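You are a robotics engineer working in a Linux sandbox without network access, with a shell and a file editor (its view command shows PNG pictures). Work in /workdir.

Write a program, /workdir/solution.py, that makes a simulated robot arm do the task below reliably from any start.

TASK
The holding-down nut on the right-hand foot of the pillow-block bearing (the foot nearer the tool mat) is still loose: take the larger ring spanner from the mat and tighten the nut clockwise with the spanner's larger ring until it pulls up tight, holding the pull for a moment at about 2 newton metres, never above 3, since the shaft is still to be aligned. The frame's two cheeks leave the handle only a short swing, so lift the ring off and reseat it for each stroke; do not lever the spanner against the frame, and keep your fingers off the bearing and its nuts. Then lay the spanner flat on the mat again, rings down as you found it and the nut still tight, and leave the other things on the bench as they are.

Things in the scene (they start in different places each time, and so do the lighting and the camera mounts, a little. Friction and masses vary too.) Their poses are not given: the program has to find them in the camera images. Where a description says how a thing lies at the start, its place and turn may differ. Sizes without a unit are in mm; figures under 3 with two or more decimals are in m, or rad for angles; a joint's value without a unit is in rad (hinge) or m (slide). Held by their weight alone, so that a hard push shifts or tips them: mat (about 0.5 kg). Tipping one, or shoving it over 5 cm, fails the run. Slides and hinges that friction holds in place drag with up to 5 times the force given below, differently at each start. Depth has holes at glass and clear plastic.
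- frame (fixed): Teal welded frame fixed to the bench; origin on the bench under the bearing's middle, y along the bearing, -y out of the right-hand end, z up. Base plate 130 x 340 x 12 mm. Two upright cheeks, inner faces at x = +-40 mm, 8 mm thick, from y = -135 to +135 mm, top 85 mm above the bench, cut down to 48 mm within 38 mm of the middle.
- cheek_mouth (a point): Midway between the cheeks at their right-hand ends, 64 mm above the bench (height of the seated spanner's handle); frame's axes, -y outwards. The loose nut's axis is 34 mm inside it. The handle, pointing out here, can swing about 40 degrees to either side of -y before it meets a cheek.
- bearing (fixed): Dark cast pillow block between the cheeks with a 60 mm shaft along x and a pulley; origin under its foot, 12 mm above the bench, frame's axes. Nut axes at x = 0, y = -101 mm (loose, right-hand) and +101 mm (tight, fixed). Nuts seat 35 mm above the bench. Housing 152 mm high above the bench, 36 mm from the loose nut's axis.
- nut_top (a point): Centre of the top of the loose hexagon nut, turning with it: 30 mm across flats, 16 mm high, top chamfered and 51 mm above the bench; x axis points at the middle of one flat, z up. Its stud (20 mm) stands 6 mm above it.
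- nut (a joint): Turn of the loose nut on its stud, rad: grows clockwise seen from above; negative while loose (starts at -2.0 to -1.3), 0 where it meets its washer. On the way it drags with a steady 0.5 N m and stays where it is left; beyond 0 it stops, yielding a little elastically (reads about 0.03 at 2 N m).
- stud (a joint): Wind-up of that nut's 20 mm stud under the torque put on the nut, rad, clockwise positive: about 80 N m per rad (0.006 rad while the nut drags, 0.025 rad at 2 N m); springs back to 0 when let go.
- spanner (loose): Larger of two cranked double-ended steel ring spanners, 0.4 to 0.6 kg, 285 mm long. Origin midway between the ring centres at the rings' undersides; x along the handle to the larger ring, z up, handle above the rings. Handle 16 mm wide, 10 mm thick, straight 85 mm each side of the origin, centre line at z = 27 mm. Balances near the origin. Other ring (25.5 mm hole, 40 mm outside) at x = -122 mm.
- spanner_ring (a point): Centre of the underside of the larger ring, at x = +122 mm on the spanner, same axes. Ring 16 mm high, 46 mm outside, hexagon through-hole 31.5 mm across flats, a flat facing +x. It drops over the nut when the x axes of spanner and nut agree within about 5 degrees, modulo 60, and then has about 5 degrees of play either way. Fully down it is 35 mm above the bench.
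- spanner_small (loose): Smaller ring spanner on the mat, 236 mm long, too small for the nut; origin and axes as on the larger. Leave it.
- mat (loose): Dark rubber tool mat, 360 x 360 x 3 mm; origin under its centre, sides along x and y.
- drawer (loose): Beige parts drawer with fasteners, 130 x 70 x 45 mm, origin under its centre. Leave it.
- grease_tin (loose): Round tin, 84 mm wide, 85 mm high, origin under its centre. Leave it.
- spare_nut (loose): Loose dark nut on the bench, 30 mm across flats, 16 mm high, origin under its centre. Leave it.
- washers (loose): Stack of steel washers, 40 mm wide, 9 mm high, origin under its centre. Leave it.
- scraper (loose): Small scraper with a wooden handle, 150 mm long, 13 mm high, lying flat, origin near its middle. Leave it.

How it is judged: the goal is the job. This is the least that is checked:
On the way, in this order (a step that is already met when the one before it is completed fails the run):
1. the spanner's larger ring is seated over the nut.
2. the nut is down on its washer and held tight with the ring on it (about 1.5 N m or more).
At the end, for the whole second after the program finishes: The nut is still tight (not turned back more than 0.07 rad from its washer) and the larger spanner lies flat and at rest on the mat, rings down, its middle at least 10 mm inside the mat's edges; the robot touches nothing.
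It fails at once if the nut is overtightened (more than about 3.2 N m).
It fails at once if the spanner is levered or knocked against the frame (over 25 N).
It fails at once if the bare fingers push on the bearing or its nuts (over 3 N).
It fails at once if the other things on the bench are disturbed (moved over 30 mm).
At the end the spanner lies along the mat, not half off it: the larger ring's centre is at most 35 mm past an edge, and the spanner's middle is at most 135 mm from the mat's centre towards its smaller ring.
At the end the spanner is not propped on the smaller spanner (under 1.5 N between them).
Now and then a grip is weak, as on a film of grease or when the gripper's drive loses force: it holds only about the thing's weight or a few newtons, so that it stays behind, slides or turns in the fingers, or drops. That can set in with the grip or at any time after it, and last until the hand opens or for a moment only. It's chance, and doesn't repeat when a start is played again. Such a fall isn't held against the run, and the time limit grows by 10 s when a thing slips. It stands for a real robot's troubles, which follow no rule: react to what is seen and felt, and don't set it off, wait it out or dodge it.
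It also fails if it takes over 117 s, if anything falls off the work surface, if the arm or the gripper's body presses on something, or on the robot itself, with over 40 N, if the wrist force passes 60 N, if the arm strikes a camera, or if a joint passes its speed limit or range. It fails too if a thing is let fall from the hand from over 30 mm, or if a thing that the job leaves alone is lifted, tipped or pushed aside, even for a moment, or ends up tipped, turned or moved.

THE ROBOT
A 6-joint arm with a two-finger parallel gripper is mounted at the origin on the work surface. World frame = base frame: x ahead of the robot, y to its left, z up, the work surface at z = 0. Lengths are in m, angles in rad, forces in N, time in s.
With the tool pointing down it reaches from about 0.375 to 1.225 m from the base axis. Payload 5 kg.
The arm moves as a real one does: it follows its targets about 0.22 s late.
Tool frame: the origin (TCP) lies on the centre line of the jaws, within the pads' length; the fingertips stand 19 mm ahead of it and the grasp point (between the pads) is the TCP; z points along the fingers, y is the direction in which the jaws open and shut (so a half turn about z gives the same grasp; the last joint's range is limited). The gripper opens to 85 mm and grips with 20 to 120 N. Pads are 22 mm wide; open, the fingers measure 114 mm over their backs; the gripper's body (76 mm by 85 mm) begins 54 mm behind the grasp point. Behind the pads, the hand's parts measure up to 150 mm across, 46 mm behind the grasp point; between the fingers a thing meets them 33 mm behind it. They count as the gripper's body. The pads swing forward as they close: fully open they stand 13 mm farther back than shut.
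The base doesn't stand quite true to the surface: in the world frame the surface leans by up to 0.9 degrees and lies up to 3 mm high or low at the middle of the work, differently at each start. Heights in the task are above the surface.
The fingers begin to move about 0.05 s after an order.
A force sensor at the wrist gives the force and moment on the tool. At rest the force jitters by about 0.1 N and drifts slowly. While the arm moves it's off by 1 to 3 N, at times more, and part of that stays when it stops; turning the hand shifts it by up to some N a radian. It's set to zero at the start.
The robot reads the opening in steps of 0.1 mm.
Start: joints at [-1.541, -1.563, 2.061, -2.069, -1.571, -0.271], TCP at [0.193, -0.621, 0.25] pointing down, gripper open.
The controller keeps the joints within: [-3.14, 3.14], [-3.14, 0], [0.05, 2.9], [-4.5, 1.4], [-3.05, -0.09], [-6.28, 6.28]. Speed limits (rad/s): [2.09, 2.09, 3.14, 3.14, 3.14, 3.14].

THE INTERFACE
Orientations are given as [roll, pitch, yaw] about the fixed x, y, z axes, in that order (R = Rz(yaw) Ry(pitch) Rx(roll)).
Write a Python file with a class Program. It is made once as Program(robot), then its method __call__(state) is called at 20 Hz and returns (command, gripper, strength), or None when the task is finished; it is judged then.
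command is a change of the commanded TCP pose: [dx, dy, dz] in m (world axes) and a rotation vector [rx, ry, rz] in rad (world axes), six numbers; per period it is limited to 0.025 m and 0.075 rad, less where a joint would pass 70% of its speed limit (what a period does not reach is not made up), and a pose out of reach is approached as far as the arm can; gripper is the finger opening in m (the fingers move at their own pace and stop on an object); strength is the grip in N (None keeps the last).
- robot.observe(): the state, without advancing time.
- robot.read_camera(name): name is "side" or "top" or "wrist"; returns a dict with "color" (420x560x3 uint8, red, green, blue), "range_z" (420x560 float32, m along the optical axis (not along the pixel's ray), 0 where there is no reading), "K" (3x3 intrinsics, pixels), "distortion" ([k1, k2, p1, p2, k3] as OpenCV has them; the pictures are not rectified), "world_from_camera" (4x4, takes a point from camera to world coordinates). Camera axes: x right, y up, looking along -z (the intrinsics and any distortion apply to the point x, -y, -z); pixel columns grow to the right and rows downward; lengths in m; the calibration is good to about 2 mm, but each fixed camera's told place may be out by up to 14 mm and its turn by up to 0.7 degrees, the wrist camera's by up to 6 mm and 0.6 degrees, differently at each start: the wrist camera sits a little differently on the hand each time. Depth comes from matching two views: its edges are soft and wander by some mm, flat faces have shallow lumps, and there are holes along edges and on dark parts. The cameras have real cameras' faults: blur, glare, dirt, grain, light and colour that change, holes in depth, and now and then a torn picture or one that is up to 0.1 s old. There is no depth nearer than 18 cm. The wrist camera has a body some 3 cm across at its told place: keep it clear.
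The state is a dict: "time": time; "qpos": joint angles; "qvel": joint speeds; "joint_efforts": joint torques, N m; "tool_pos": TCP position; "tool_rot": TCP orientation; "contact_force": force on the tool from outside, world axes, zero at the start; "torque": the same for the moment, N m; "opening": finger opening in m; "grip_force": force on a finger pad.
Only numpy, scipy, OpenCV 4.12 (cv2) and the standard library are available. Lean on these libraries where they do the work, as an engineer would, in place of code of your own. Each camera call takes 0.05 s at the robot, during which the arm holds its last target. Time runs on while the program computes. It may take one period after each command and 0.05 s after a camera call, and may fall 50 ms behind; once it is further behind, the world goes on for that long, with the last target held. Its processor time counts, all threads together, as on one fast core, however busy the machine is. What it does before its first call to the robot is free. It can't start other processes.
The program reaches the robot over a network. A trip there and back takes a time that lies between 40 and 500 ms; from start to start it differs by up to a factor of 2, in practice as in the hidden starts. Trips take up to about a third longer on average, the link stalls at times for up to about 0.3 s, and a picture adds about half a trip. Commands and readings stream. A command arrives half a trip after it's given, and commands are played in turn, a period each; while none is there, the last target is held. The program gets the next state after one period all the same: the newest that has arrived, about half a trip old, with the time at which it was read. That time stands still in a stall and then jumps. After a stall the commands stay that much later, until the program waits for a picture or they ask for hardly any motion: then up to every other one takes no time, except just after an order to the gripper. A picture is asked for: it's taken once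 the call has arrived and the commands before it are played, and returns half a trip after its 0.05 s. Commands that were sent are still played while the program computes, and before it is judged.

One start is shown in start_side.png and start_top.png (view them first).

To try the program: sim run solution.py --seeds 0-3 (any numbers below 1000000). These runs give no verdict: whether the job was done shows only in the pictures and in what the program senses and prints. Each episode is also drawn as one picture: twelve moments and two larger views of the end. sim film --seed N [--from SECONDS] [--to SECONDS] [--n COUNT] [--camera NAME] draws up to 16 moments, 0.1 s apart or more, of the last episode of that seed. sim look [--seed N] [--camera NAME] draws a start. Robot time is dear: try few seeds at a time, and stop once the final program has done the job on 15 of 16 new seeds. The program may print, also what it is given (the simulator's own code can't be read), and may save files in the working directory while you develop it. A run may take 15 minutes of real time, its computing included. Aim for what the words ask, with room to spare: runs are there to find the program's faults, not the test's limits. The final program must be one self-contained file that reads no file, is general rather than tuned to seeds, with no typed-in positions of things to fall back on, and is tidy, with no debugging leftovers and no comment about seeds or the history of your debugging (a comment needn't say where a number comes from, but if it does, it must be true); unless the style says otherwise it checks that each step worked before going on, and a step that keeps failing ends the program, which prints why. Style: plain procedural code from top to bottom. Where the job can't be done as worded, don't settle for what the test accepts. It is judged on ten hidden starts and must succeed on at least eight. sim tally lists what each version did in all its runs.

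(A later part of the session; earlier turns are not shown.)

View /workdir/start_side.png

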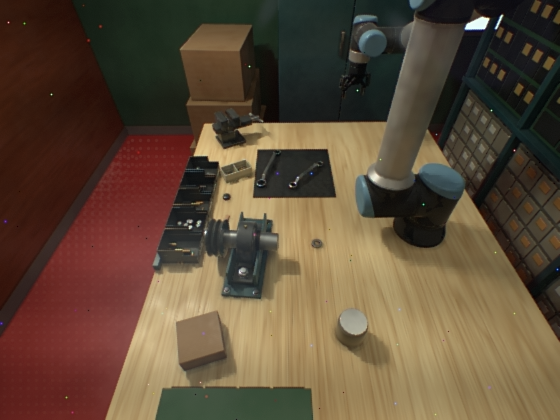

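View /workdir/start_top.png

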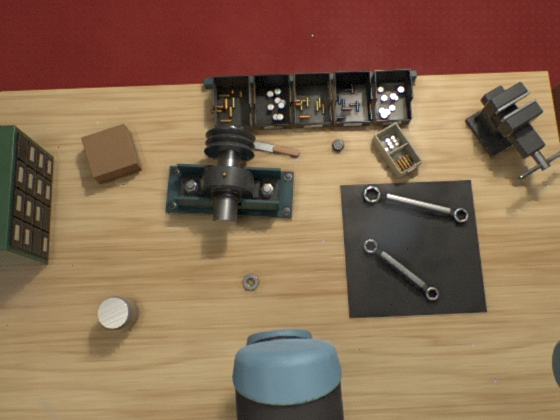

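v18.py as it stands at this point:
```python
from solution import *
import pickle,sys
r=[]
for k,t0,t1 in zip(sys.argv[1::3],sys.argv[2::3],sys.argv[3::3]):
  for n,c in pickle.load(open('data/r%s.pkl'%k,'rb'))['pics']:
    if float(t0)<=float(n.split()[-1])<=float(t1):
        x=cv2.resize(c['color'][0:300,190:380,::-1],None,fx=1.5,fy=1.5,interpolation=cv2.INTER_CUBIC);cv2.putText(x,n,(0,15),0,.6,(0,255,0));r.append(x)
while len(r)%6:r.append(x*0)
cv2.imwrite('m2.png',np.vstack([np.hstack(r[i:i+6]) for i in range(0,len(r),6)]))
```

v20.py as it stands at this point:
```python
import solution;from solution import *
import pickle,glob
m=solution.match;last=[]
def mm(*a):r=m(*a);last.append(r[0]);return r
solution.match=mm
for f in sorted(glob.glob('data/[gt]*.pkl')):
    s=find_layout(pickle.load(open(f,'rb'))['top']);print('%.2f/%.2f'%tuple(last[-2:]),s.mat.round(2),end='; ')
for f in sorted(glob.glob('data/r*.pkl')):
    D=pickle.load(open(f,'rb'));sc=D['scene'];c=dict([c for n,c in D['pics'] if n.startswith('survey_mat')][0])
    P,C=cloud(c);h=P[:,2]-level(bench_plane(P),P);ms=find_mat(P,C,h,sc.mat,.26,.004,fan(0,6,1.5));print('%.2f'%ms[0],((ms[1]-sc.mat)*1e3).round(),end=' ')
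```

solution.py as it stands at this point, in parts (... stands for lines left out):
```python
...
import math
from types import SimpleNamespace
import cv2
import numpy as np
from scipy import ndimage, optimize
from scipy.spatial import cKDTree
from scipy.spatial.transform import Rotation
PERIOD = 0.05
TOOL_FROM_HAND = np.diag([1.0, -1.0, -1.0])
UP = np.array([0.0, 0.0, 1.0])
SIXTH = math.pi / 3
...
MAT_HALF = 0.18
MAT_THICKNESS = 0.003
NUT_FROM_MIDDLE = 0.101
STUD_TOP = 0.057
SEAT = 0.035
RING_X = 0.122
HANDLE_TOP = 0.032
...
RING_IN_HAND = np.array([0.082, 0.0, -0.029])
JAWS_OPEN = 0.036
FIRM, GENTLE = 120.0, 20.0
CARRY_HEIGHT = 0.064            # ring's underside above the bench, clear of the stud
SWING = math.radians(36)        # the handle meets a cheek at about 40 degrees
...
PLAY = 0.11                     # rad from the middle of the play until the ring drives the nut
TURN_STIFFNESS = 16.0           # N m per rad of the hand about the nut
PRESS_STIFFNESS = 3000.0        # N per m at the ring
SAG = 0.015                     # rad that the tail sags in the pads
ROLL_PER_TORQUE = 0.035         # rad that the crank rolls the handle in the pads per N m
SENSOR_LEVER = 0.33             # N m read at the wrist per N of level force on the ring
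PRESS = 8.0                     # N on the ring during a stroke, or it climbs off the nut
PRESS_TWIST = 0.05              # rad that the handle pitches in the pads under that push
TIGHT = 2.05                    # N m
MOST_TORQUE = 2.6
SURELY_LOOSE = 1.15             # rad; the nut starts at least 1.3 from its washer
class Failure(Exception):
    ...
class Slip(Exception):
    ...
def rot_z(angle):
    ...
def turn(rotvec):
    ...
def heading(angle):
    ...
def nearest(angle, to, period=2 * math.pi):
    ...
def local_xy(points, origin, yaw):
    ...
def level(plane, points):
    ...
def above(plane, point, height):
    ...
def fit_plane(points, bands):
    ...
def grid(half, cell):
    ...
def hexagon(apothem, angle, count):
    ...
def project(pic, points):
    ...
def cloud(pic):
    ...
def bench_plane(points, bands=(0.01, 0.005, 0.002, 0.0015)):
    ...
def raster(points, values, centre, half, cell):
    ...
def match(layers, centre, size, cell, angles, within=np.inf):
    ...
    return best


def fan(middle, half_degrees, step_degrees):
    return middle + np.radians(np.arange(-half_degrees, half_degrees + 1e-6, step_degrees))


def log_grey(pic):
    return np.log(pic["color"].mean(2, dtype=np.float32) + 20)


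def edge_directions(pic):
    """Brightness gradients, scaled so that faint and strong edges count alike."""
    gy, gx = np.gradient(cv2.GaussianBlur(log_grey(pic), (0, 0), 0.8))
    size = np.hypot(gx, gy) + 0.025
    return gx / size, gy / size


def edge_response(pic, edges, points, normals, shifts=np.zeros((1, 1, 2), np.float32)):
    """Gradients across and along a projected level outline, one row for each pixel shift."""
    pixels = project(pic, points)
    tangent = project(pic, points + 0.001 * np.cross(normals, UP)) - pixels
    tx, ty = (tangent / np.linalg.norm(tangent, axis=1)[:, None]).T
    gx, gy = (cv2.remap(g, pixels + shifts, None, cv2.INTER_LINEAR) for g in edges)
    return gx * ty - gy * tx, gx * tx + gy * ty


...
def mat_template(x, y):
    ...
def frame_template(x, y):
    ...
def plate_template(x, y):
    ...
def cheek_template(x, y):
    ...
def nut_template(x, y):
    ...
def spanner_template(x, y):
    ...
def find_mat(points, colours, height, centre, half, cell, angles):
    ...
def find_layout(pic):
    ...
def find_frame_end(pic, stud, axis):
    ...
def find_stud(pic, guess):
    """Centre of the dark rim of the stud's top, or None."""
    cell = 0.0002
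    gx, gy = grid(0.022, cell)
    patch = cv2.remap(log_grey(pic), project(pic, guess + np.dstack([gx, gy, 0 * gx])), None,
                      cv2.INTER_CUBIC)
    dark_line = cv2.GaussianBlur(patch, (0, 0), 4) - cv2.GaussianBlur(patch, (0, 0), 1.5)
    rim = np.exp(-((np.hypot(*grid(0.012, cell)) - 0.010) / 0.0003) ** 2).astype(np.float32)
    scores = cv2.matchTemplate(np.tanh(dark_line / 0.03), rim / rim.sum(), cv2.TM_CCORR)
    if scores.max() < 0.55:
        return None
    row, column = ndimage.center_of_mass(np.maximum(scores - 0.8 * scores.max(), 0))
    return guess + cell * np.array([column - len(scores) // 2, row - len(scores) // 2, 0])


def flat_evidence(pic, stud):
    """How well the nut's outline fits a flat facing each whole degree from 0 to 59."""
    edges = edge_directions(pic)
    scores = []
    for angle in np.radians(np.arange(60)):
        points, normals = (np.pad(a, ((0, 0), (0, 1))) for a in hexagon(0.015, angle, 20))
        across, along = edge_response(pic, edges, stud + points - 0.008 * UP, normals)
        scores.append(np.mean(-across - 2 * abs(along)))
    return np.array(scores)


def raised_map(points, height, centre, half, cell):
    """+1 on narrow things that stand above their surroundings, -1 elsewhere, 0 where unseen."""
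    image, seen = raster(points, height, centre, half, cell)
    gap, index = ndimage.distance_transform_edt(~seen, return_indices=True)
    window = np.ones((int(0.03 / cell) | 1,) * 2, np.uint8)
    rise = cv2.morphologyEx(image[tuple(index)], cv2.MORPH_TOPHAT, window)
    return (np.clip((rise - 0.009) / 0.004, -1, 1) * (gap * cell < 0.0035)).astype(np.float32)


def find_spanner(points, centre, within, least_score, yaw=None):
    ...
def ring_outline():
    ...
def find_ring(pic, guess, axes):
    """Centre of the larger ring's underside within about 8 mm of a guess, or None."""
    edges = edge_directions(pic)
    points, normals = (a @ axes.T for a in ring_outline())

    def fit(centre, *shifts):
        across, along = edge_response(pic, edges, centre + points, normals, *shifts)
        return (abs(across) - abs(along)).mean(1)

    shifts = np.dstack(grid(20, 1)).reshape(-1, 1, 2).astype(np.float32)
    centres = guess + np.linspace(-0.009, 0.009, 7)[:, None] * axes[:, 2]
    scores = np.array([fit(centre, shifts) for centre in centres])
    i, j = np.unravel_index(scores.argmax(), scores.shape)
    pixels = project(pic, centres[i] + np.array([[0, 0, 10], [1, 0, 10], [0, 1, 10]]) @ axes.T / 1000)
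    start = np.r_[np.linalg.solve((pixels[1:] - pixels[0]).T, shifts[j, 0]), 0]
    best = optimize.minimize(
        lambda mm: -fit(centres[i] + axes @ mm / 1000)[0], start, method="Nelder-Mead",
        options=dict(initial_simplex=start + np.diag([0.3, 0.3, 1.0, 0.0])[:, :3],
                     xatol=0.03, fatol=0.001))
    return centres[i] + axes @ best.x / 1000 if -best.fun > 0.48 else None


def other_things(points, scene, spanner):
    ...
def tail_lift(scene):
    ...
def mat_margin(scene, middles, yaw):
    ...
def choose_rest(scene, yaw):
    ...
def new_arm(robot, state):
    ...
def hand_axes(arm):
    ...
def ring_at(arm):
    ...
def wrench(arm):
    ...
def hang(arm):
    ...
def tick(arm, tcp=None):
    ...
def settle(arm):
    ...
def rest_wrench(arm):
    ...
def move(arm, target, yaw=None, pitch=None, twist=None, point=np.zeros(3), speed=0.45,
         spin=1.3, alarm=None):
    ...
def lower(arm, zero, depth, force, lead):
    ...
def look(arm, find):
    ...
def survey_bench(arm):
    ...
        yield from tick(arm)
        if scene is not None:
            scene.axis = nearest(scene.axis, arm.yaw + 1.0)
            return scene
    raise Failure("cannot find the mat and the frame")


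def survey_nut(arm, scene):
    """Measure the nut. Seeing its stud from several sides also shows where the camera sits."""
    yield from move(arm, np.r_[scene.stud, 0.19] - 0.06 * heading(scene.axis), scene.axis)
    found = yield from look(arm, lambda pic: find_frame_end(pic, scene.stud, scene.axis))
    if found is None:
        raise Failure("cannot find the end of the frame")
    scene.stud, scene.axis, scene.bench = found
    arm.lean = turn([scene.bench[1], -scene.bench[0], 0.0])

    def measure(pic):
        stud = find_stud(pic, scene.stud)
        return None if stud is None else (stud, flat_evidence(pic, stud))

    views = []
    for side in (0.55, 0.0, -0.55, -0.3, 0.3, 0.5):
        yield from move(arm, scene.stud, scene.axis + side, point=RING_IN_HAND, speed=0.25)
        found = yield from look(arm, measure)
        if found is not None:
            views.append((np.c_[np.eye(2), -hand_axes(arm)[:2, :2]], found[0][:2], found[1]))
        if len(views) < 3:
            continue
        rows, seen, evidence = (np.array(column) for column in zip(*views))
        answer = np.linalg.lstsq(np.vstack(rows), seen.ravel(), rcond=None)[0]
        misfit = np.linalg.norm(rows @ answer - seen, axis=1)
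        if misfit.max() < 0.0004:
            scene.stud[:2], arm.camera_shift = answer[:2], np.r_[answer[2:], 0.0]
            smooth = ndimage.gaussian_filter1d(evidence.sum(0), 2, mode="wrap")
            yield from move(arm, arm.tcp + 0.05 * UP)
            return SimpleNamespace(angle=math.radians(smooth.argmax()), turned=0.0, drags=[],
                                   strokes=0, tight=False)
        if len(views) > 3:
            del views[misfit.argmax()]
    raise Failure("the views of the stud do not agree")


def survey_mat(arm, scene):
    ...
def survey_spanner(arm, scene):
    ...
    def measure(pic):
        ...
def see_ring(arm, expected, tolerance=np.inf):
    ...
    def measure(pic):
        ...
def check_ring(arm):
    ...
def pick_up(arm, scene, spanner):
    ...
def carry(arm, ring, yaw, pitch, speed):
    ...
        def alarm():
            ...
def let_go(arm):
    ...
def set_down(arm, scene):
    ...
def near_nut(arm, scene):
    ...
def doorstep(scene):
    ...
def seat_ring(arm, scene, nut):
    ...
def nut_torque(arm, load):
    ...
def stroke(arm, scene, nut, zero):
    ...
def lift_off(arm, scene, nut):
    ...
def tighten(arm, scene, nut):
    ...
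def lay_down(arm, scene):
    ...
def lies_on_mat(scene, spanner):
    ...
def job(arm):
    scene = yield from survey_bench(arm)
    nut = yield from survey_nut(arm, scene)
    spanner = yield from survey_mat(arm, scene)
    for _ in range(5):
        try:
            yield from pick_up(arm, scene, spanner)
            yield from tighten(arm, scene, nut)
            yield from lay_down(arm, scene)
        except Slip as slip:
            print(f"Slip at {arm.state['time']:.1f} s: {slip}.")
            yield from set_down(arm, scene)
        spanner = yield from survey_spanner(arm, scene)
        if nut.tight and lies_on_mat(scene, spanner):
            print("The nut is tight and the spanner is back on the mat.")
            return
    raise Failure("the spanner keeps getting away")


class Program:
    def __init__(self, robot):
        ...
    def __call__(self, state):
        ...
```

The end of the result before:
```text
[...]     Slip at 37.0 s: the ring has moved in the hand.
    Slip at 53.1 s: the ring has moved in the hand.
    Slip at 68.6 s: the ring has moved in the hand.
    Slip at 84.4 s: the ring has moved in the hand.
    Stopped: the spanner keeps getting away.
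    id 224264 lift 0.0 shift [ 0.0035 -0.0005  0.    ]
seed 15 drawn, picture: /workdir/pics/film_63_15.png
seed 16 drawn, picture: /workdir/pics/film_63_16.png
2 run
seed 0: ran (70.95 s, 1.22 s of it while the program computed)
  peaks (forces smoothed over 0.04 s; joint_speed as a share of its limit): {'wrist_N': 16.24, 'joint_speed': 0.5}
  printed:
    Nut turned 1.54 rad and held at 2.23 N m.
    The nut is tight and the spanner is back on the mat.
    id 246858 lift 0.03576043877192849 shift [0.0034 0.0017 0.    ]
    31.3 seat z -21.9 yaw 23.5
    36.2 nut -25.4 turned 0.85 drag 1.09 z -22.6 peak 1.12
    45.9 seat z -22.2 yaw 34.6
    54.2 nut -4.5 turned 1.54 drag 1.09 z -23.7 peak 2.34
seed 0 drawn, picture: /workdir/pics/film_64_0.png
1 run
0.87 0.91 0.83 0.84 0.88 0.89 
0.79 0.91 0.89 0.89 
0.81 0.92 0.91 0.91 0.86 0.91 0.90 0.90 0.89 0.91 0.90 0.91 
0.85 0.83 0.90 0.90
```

```bash
cd /workdir; grep -E "ring [01]|set_down" data/r224264.txt | head -16; sed -n '1,/> stroke/p' data/r270448.txt | grep -v carry; python3 v18.py 224264 14 22 270448 14 50; cat > v21.py <<'E'
from solution import *
import pickle,sys
rows=[]
for k in sys.argv[1:]:
    D=pickle.load(open('data/r%s.pkl'%k,'rb'));sc=D['scene'];r=[]
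    for n,c in [x for x in D['pics'] if x[0].startswith('survey_nut')][:4]:
        p=find_stud(c,sc.stud);e=flat_evidence(c,p);gx,gy=grid(.021,.0001)
        x=cv2.remap(c['color'],project(c,p+np.dstack([gx,gy,0*gx-.008])),None,cv2.INTER_CUBIC)[...,::-1].copy()
        for q in hexagon(.015,np.radians(e.argmax()),8)[0]:cv2.circle(x,tuple((q/.0001+209).astype(int)),1,(0,255,0))
        cv2.polylines(x,[np.c_[np.arange(60)*7,400-(e-e.min())*200].astype(np.int32)],False,(0,0,255));r.append(x)
        P,_=cloud(c);h=P[:,2]-level(sc.bench,P);d=P[:,:2]-p[:2];rr=np.hypot(*d.T);m=(rr>.013)&(rr<.019)&(h>.044)&(h<.06);z=np.exp(6j*np.arctan2(d[m,1],d[m,0])).sum()
        print(k,e.argmax(),round(e.max(),2),round(np.degrees(np.angle(-z)/6)%60,1),round(abs(z)/max(m.sum(),1),2),m.sum(),round(np.degrees(sc.axis)%60,1))
    rows.append(np.hstack(r))
cv2.imwrite('m.png',np.vstack(rows))
E
python3 v21.py 270448
```

View /workdir/m2.png

View /workdir/m.png

```text
15.8 ring 0.69 [ 82.1   1.4 -70.6]
18.0 ring 0.67 [ 81.8  -0.2 -30.1]
20.3 ring 0.46 None
20.6 ring 0.47 None
21.0 ring 0.47 None
21.3 > set_down
31.4 ring 0.68 [ 82.7   2.9 -71.6]
33.6 ring 0.66 [ 81.7   1.4 -30.7]
36.0 ring 0.46 None
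36.4 ring 0.45 None
36.7 ring 0.45 None
37.0 > set_down
47.3 ring 0.68 [ 82.5   1.8 -71.6]
49.6 ring 0.67 [ 81.8   0.4 -30.4]
51.9 ring 0.45 None
52.3 ring 0.44 None
0.0 > survey_bench
0.0 match mat_template 0.75 [ 0.4751 -0.3528] 0.0
0.0 match frame_template 0.66 [0.5711 0.2072] 82.0
0.4 > survey_nut
4.1 match plate_template 0.89 [0.5465 0.1042] 79.0
10.8 > survey_mat
14.9 match spanner_template 0.79 [ 0.4421 -0.2868] 75.0
14.9 match spanner_template 0.91 [ 0.4406 -0.2883] 76.0
14.9 spanner namespace(middle=array([ 0.4421, -0.2887,  0.0317]), yaw=np.float64(1.3330904172295421), pitch=-0.00522432664699309)
14.9 match mat_template 0.78 [ 0.4711 -0.3568] 0.0
14.9 > pick_up
17.1 ring 0.71 [ 85.    0.2 -71.9]
19.7 ring 0.66 [ 82.   -0.4 -30.7]
22.2 ring 0.67 [ 82.2   0.4 -28.6]
22.9 > seat_ring
26.1 ring 0.74 [ 81.7   0.4 -30.2]
31.0 ring 0.76 [ 81.9   0.6 -30.1]
35.9 ring 0.74 [ 81.7   0.3 -30.2]
41.1 ring 0.75 [ 82.    0.6 -30.1]
46.4 ring 0.74 [ 81.9   0.2 -30.4]
51.4 > stroke
270448 51 0.19 59.8 0.16 361 19.0
270448 41 0.03 30.0 0.0 0 19.0
270448 56 -0.02 30.0 0.0 0 19.0
270448 15 0.01 30.0 0.0 0 19.0
```

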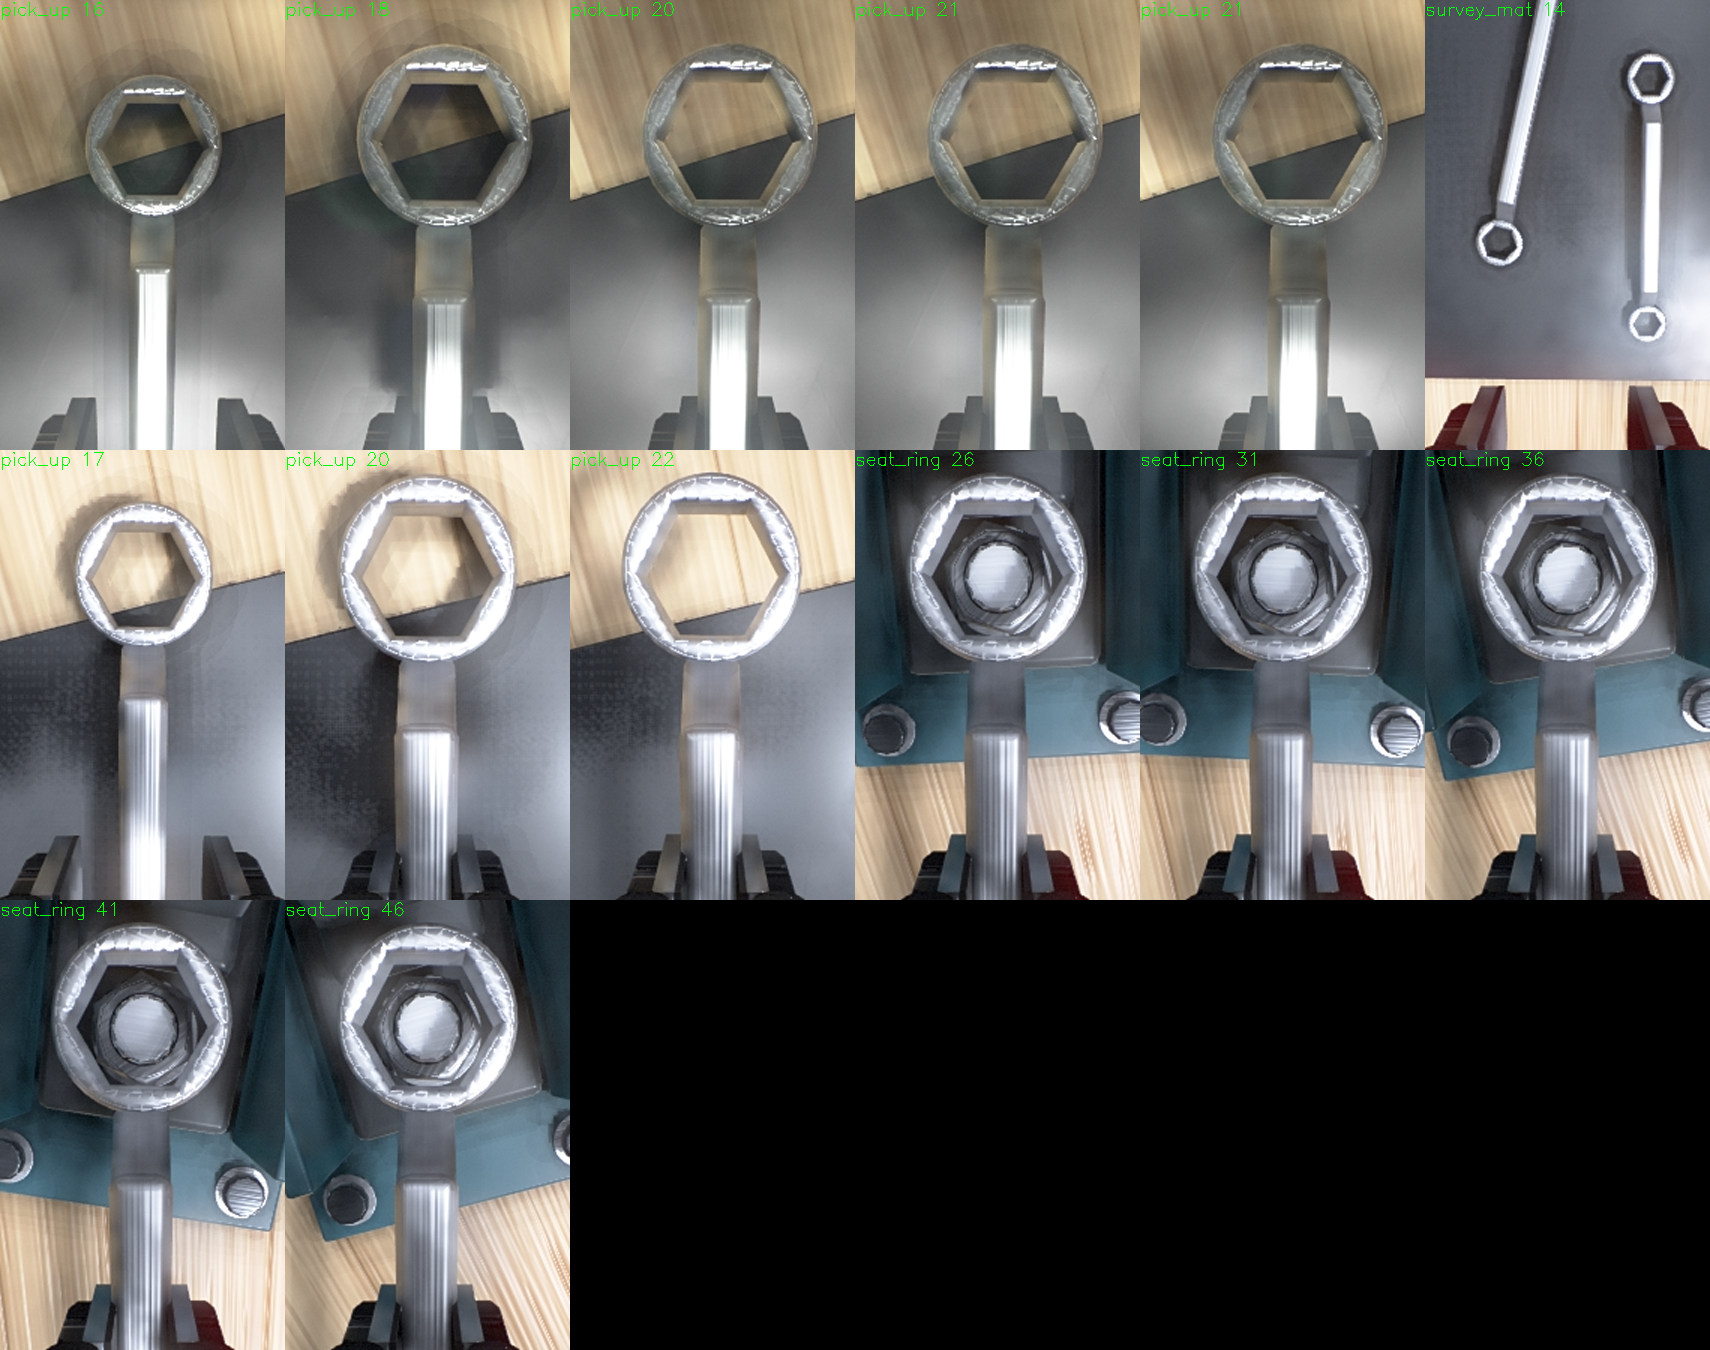

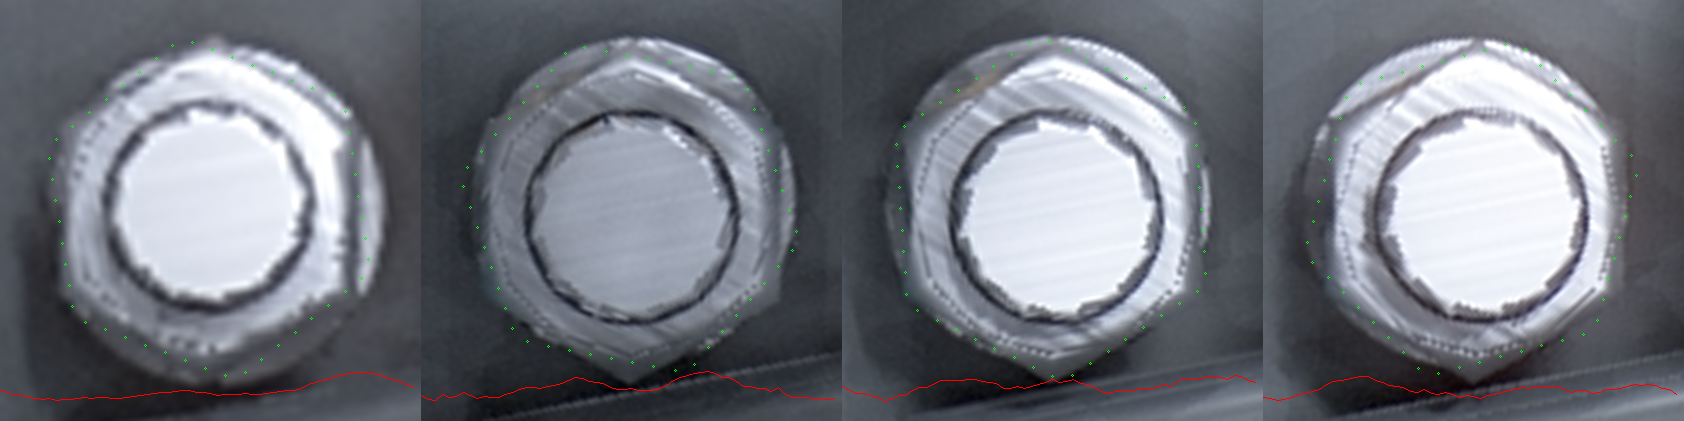

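```bash
cd /workdir; cat > v22.py <<'E'
import solution;from solution import *
import pickle,glob
def ev(pic,stud):
    edges=edge_directions(pic);out=np.zeros((3,60))
    for i,angle in enumerate(np.radians(np.arange(60))):
        r=[]
        for a in (.0141,.0144,.0147,.015,.0153):
            points,normals=(np.pad(x,((0,0),(0,1))) for x in hexagon(a,angle,20))
            ac,al=edge_response(pic,edges,stud+points-.008*UP,normals);r.append((ac[0],al[0]))
        ac,al=np.array(r).transpose(1,0,2)
        out[0,i]=np.mean(-ac[3]-2*abs(al[3]));out[1,i]=np.mean(abs(ac)-2*abs(al))
        out[2,i]=(abs(ac)-2*abs(al)).reshape(5,6,20).mean(2).max(0).mean()
    return out
for f in sorted(glob.glob('data/r*.pkl')):
    D=pickle.load(open(f,'rb'));sc=D['scene'];ps=[c for n,c in D['pics'] if n.startswith('survey_nut')]
    E=np.array([ev(c,find_stud(c,sc.stud)) for c in ps[1:4]]);sm=lambda e:ndimage.gaussian_filter1d(e,2,mode='wrap',axis=-1)
    c=ps[0];p=find_stud(c,sc.stud);P,_=cloud(c);h=P[:,2]-level(sc.bench,P);d=P[:,:2]-p[:2];rr=np.hypot(*d.T);an=np.arctan2(d[:,1],d[:,0])
    m=(rr>.013)&(rr<.019)&(h>.044)&(h<.06);z=np.exp(6j*an[m]).sum()
    m2=(rr>.0145)&(rr<.018)&(h>.025)&(h<.06);z2=(np.exp(6j*an[m2])*(h[m2]-h[m2].mean())).mean()
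    t=sm(E.mean(0))
    print(f[5:12],t.argmax(1),(t.max(1)-np.median(t,1)).round(2),sm(E[:,2]).argmax(1),'depth %.1f %.2f %d | %.1f %.2f'%(np.degrees(np.angle(-z)/6)%60,abs(z)/m.sum(),m.sum(),np.degrees(np.angle(-z2)/6)%60,abs(z2)*1e3))
E
python3 v22.py
cat > v23.py <<'E'
import solution;from solution import *
import pickle,glob
from multiprocessing import Pool
cv2.setNumThreads(1)
old=solution.edge_directions
def new(pic):
    logs=cv2.GaussianBlur(np.log(pic['color'].astype(np.float32)+20),(0,0),.8)
    gy,gx=np.gradient(logs.mean(2));cy,cx=np.gradient(cv2.GaussianBlur(logs[...,0]-logs[...,2],(0,0),.8))
    hue=np.hypot(cx,cy)*1.0>np.hypot(gx,gy);gx,gy=np.where(hue,cx,gx),np.where(hue,cy,gy)
    s=np.hypot(gx,gy)+.025;return gx/s,gy/s
mn=optimize.minimize
def job(f):
    D=pickle.load(open(f,'rb'));out=[]
    for n,c in D['pics']:
        if 'ring' in c and not n.startswith(('seat','lift')):
            g,ax,r=c['ring'];row=[f[5:12],n]
            for e in (old,new):
                solution.edge_directions=e;sc=[]
                def m(*a,**k):r=mn(*a,**k);sc.append(-r.fun);r.fun=-1;return r
                optimize.minimize=m;q=find_ring(c,g,ax);row+=[round(float(sc[0]),2),((q-g)@ax*1e3).round(1)]
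            out.append(row)
    return out
R=sum(Pool(4).map(job,sorted(glob.glob('data/r*.pkl'))),[])
for r in sorted(R,key=lambda r:r[2])[:48]:print(*r)
print(len(R),np.mean([r[4]-r[2] for r in R]))
E
python3 v23.py
```

```text
r209165 [6 7 7] [0.34 0.34 0.39] [7 7 7] depth 6.9 0.23 359 | 7.9 2.20
r224264 [45 45 45] [0.07 0.2  0.29] [45 44 45] depth 49.6 0.21 324 | 46.9 2.43
r228961 [16 16 15] [0.38 0.41 0.48] [15 15 15] depth 14.4 0.20 354 | 13.9 2.22
r230724 [5 6 6] [0.18 0.3  0.38] [6 7 5] depth 5.2 0.17 335 | 6.6 2.14
r237163 [38 38 38] [0.36 0.3  0.34] [37 38 38] depth 37.5 0.15 341 | 37.4 1.73
r238955 [35 34 35] [0.3  0.39 0.44] [35 35 34] depth 36.1 0.18 323 | 38.4 2.22
r244340 [ 0 59 59] [0.23 0.27 0.34] [ 0 59 59] depth 57.8 0.22 346 | 57.6 2.92
r246841 [43 43 43] [0.49 0.38 0.4 ] [43 43 43] depth 42.7 0.18 359 | 43.6 2.48
r246858 [42 42 41] [0.36 0.3  0.36] [41 41 41] depth 41.7 0.17 316 | 42.5 2.54
r247241 [13 14 15] [0.16 0.26 0.35] [14 15 14] depth 14.5 0.23 321 | 15.2 2.98
r247916 [45 46 45] [0.25 0.33 0.38] [46 45 46] depth 45.6 0.24 372 | 46.5 3.24
r251206 [49 49 49] [0.31 0.32 0.34] [48 50 49] depth 47.6 0.31 270 | 46.3 2.54
r258638 [59 59 59] [0.07 0.26 0.39] [58 59 59] depth 56.3 0.20 302 | 56.8 1.98
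r260945 [1 0 1] [0.36 0.33 0.37] [1 1 0] depth 59.1 0.20 326 | 59.9 2.08
r266497 [48 48 48] [0.28 0.3  0.35] [47 49 49] depth 45.8 0.16 344 | 44.3 1.76
r270448 [16  1  1] [0.02 0.18 0.3 ] [0 0 1] depth 59.8 0.16 361 | 0.1 2.23
r273871 [55 56 56] [0.25 0.33 0.4 ] [56 56 56] depth 57.8 0.19 337 | 57.9 2.24
r276274 [53 53 53] [0.31 0.34 0.4 ] [53 54 53] depth 52.2 0.13 360 | 54.5 1.86
r237163 carry 22 0.27 [ 0.7 -1.5  5.9] 0.3 [ 0.7 -1.5  5.9]
r237163 carry 23 0.28 [ 1.  -1.7  4.5] 0.3 [ 1.  -1.7  4.7]
r237163 carry 22 0.29 [ 2.4 -2.1  9.1] 0.31 [-3.3  1.5 12.2]
r251206 pick_up 21 0.33 [1.8 7.1 9.2] 0.38 [1.8 6.6 9.9]
r251206 pick_up 20 0.34 [1.8 6.6 8.5] 0.4 [1.9 6.4 9. ]
r251206 pick_up 20 0.34 [1.8 6.6 8.6] 0.4 [1.8 6.4 9.1]
r270448 carry 95 0.36 [3.1 2.6 7.2] 0.36 [3.1 2.5 7. ]
r270448 carry 95 0.36 [3.  2.5 7.2] 0.35 [3.  2.6 7.1]
r270448 carry 96 0.36 [3.  2.5 7.2] 0.36 [3.1 2.5 7.1]
r224264 pick_up 68 0.42 [-3.4  1.  -2.1] 0.56 [-3.4  0.9 -1.8]
r224264 pick_up 68 0.43 [-3.3  1.2 -1.1] 0.56 [-3.4  0.9 -1.8]
r224264 pick_up 68 0.43 [-3.3  1.2 -1.1] 0.56 [-3.4  0.9 -1.6]
r224264 pick_up 83 0.44 [-3.7  0.7 -0.9] 0.56 [-3.5  0.9 -0.9]
r224264 pick_up 36 0.45 [-3.2  0.6 -0.6] 0.56 [-3.3  0.6 -1.1]
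r224264 pick_up 37 0.45 [-3.3  0.6 -0.5] 0.57 [-3.3  0.5 -1. ]
r224264 pick_up 52 0.45 [-3.4  0.8 -1.6] 0.56 [-3.5  0.9 -1.3]
r224264 pick_up 52 0.45 [-3.4  0.9 -1.5] 0.56 [-3.4  1.2 -1.8]
r224264 pick_up 84 0.45 [-3.7  0.7 -0.7] 0.56 [-3.5  1.  -0.7]
r224264 pick_up 84 0.45 [-3.7  0.7 -0.8] 0.56 [-3.5  1.  -0.6]
r224264 pick_up 20 0.46 [-3.4  1.2 -1.3] 0.56 [-3.5  1.2 -1.7]
r224264 pick_up 36 0.46 [-3.2  0.6 -0.8] 0.56 [-3.5  0.6 -1.8]
r224264 pick_up 53 0.46 [-3.4  0.9 -1.4] 0.56 [-3.4  1.2 -1.3]
r224264 pick_up 21 0.47 [-3.4  1.3 -0.7] 0.56 [-3.5  1.2 -1.7]
r224264 pick_up 21 0.47 [-3.5  1.1 -1.6] 0.56 [-3.5  1.3 -1.8]
r230724 pick_up 19 0.58 [ 2.1  0.7 -1.3] 0.67 [ 2.1  0.5 -1.9]
r238955 pick_up 30 0.62 [-4.8 -1.9 -3.3] 0.63 [-4.9 -1.6 -1.7]
r247916 pick_up 42 0.62 [ 0.2  0.7 -6.3] 0.62 [ 0.4  0.8 -6.6]
r238955 pick_up 28 0.63 [-7.6  0.3 -5.3] 0.64 [-7.2  0.6 -3.8]
r238955 pick_up 33 0.63 [-4.9 -1.2  1.5] 0.67 [-4.9 -1.3  1. ]
r260945 pick_up 20 0.63 [-4.6  1.  -0.9] 0.64 [-4.5  1.  -1. ]
r276274 pick_up 59 0.63 [-2.1 -2.3 -6.3] 0.71 [-2.  -2.1 -1.3]
r276274 pick_up 61 0.63 [-0.6 -3.8 -3.8] 0.7 [-0.5 -3.3 -1.9]
r276274 pick_up 64 0.63 [-0.3 -2.4  0.1] 0.73 [-0.  -2.2  1. ]
r246858 pick_up 21 0.64 [-3.5 -1.  -0.1] 0.65 [-3.5 -1.   0.2]
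r247916 pick_up 44 0.64 [-0.4  1.7  0.1] 0.63 [-0.4  1.7  0.2]
r228961 carry 23 0.65 [ 1.  -2.8  1.8] 0.7 [ 1.  -2.9  0.8]
r244340 pick_up 62 0.65 [ 4.1 -1.8  1.1] 0.65 [ 4.1 -1.8  1.2]
r247241 pick_up 20 0.65 [-1.7  1.7 -1.3] 0.65 [-1.7  1.7 -1.3]
r270448 pick_up 20 0.65 [0.5 4.6 0.1] 0.69 [0.3 4.7 0.6]
r224264 pick_up 34 0.66 [-3.9  2.  -1.6] 0.68 [-3.9  2.  -1.4]
r224264 pick_up 65 0.66 [-3.8  1.3 -1.2] 0.69 [-3.8  1.3 -1.1]
r276274 pick_up 18 0.66 [-1.  -3.2 -2.2] 0.73 [-0.8 -3.4 -1.2]
r209165 pick_up 17 0.67 [-0.4  1.4  1.1] 0.68 [-0.4  1.4  0.8]
r224264 pick_up 18 0.67 [-3.7  0.4 -1.1] 0.69 [-3.7  0.3 -0.7]
r224264 pick_up 50 0.67 [-3.7  1.  -1.4] 0.69 [-3.7  0.9 -1.6]
r224264 pick_up 63 0.67 [-1.3  2.5 -2.8] 0.66 [-1.3  2.7 -2.9]
r224264 pick_up 79 0.67 [-2.9  2.3 -3.2] 0.69 [-2.8  2.2 -2. ]
r224264 pick_up 81 0.67 [-3.7  1.1 -2.1] 0.7 [-3.7  1.  -1.6]
135 0.025111111111111105
```

```bash
cd /workdir; python3 - <<'E'
s=open('solution.py').read()
def rep(a,b):
    global s
    assert s.count(a)==1,a
    s=s.replace(a,b)
i=s.index("def log_grey(");j=s.index("def edge_response(")
s=s[:i]+'''def log_colour(pic):
    return np.log(pic["color"].astype(np.float32) + 20)


def edge_directions(pic):
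    """Gradients of brightness or hue, scaled so that faint and strong edges count alike."""
    logs = cv2.GaussianBlur(log_colour(pic), (0, 0), 0.8)
    brightness = np.array(np.gradient(logs.mean(2)))
    hue = np.array(np.gradient(cv2.GaussianBlur(logs[..., 0] - logs[..., 2], (0, 0), 0.8)))
    gy, gx = np.where(np.hypot(*hue) > np.hypot(*brightness), hue, brightness)
    size = np.hypot(gx, gy) + 0.025
    return gx / size, gy / size


'''+s[j:]
rep('''"""Gradients across and along a projected level outline, one row for each pixel shift."""''','''"""Edge strength across and along a projected level outline, a row for each pixel shift."""''')
rep("return gx * ty - gy * tx, gx * tx + gy * ty","return abs(gx * ty - gy * tx), abs(gx * tx + gy * ty)")
rep("(abs(across) - abs(along)).mean(1)","(across - along).mean(1)")
rep('''    patch = cv2.remap(log_grey(pic), project(pic, guess + np.dstack([gx, gy, 0 * gx])), None,
                      cv2.INTER_CUBIC)
''','''    pixels = project(pic, guess + np.dstack([gx, gy, 0 * gx]))
    patch = cv2.remap(log_colour(pic).mean(2), pixels, None, cv2.INTER_CUBIC)
''')
i=s.index("    scores = []\n    for angle in np.radians(np.arange(60))");j=s.index("def raised_map(")
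s=s[:i]+'''    # Each flat may show anywhere on its chamfer, lighter or darker than the washer behind it.
    apothems = np.linspace(0.0141, 0.0153, 5)[:, None, None]
    scores = []
    for angle in np.radians(np.arange(60)):
        outline, normals = (np.pad(a, ((0, 0), (0, 1))) for a in hexagon(1.0, angle, 20))
        points = stud - 0.008 * UP + (apothems * outline).reshape(-1, 3)
        across, along = edge_response(pic, edges, points, np.tile(normals, (len(apothems), 1)))
        scores.append((across - 2 * along).reshape(len(apothems), 6, -1).mean(2).max(0).mean())
    return ndimage.gaussian_filter1d(scores, 2, mode="wrap")


'''+s[j:]
rep('''            smooth = ndimage.gaussian_filter1d(evidence.sum(0), 2, mode="wrap")
''','')
rep("math.radians(smooth.argmax()), turned=0.0, drags=[],\n                                   strokes=0","math.radians(evidence.sum(0).argmax()), turned=0.0,\n                                   drags=[], strokes=0")
rep("-best.fun > 0.48","-best.fun > 0.44")
open('solution.py','w').write(s)
E
cat > v24.py <<'E'
from solution import *
import pickle,glob
for f in sorted(glob.glob('data/r*.pkl')):
    D=pickle.load(open(f,'rb'));sc=D['scene'];ps=[c for n,c in D['pics'] if n.startswith('survey_nut')]
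    E=sum(flat_evidence(c,find_stud(c,sc.stud)) for c in ps[1:4])/3;out=[]
    for n,c in D['pics']:
        if n.startswith('seat_ring'):
            g,ax,r=c['ring'];p=find_stud(c,sc.stud)
            if p is None: out.append(None);continue
            e=flat_evidence(c,p);out.append('%d(%+d) %.2f'%(e.argmax(),nearest(e.argmax()-np.degrees(np.arctan2(ax[1,0],ax[0,0])),0,60),e.max()-np.median(e)))
    print(f[5:12],E.argmax(),'%.2f'%(E.max()-np.median(E)),out)
E
python3 v24.py
```

```text
r209165 7 0.39 ['9(+2) 0.26', '59(+1) 0.13', '59(+0) 0.16']
r224264 44 0.28 []
r228961 15 0.48 ['14(-1) 0.28', '1(+0) 0.28', '1(+0) 0.27']
r230724 6 0.38 ['7(+2) 0.29', '55(-1) 0.27', '54(-2) 0.22', '55(-1) 0.27']
r237163 38 0.33 ['37(-1) 0.21', '55(+0) 0.22']
r238955 35 0.44 ['35(+0) 0.23', '54(+0) 0.27']
r244340 59 0.33 ['0(+0) 0.24', '0(+0) 0.26', '23(+0) 0.35']
r246841 43 0.40 ['43(+0) 0.23', '2(+0) 0.11']
r246858 41 0.36 ['43(+0) 0.27', '53(+0) 0.29']
r247241 15 0.35 ['16(+3) 0.32', '11(+0) 0.29']
r247916 45 0.38 ['45(+0) 0.33', '7(+0) 0.23', '7(+0) 0.25', '6(+0) 0.24', '8(+1) 0.16']
r251206 49 0.34 ['49(+0) 0.27', '56(+0) 0.31']
r258638 59 0.39 ['0(+0) 0.25', '15(+2) 0.22']
r260945 1 0.37 ['0(-1) 0.19', '8(+0) 0.17']
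r266497 48 0.34 ['50(+1) 0.29', '55(+0) 0.24']
r270448 1 0.30 ['1(-14) 0.32', '2(-19) 0.30', '0(-9) 0.29', '1(-26) 0.25', '1(-2) 0.30', '54(+1) 0.20', '55(+1) 0.29']
r273871 56 0.40 ['55(+0) 0.26', '12(+1) 0.26']
r276274 53 0.40 ['53(+0) 0.20', '59(+0) 0.38']
```

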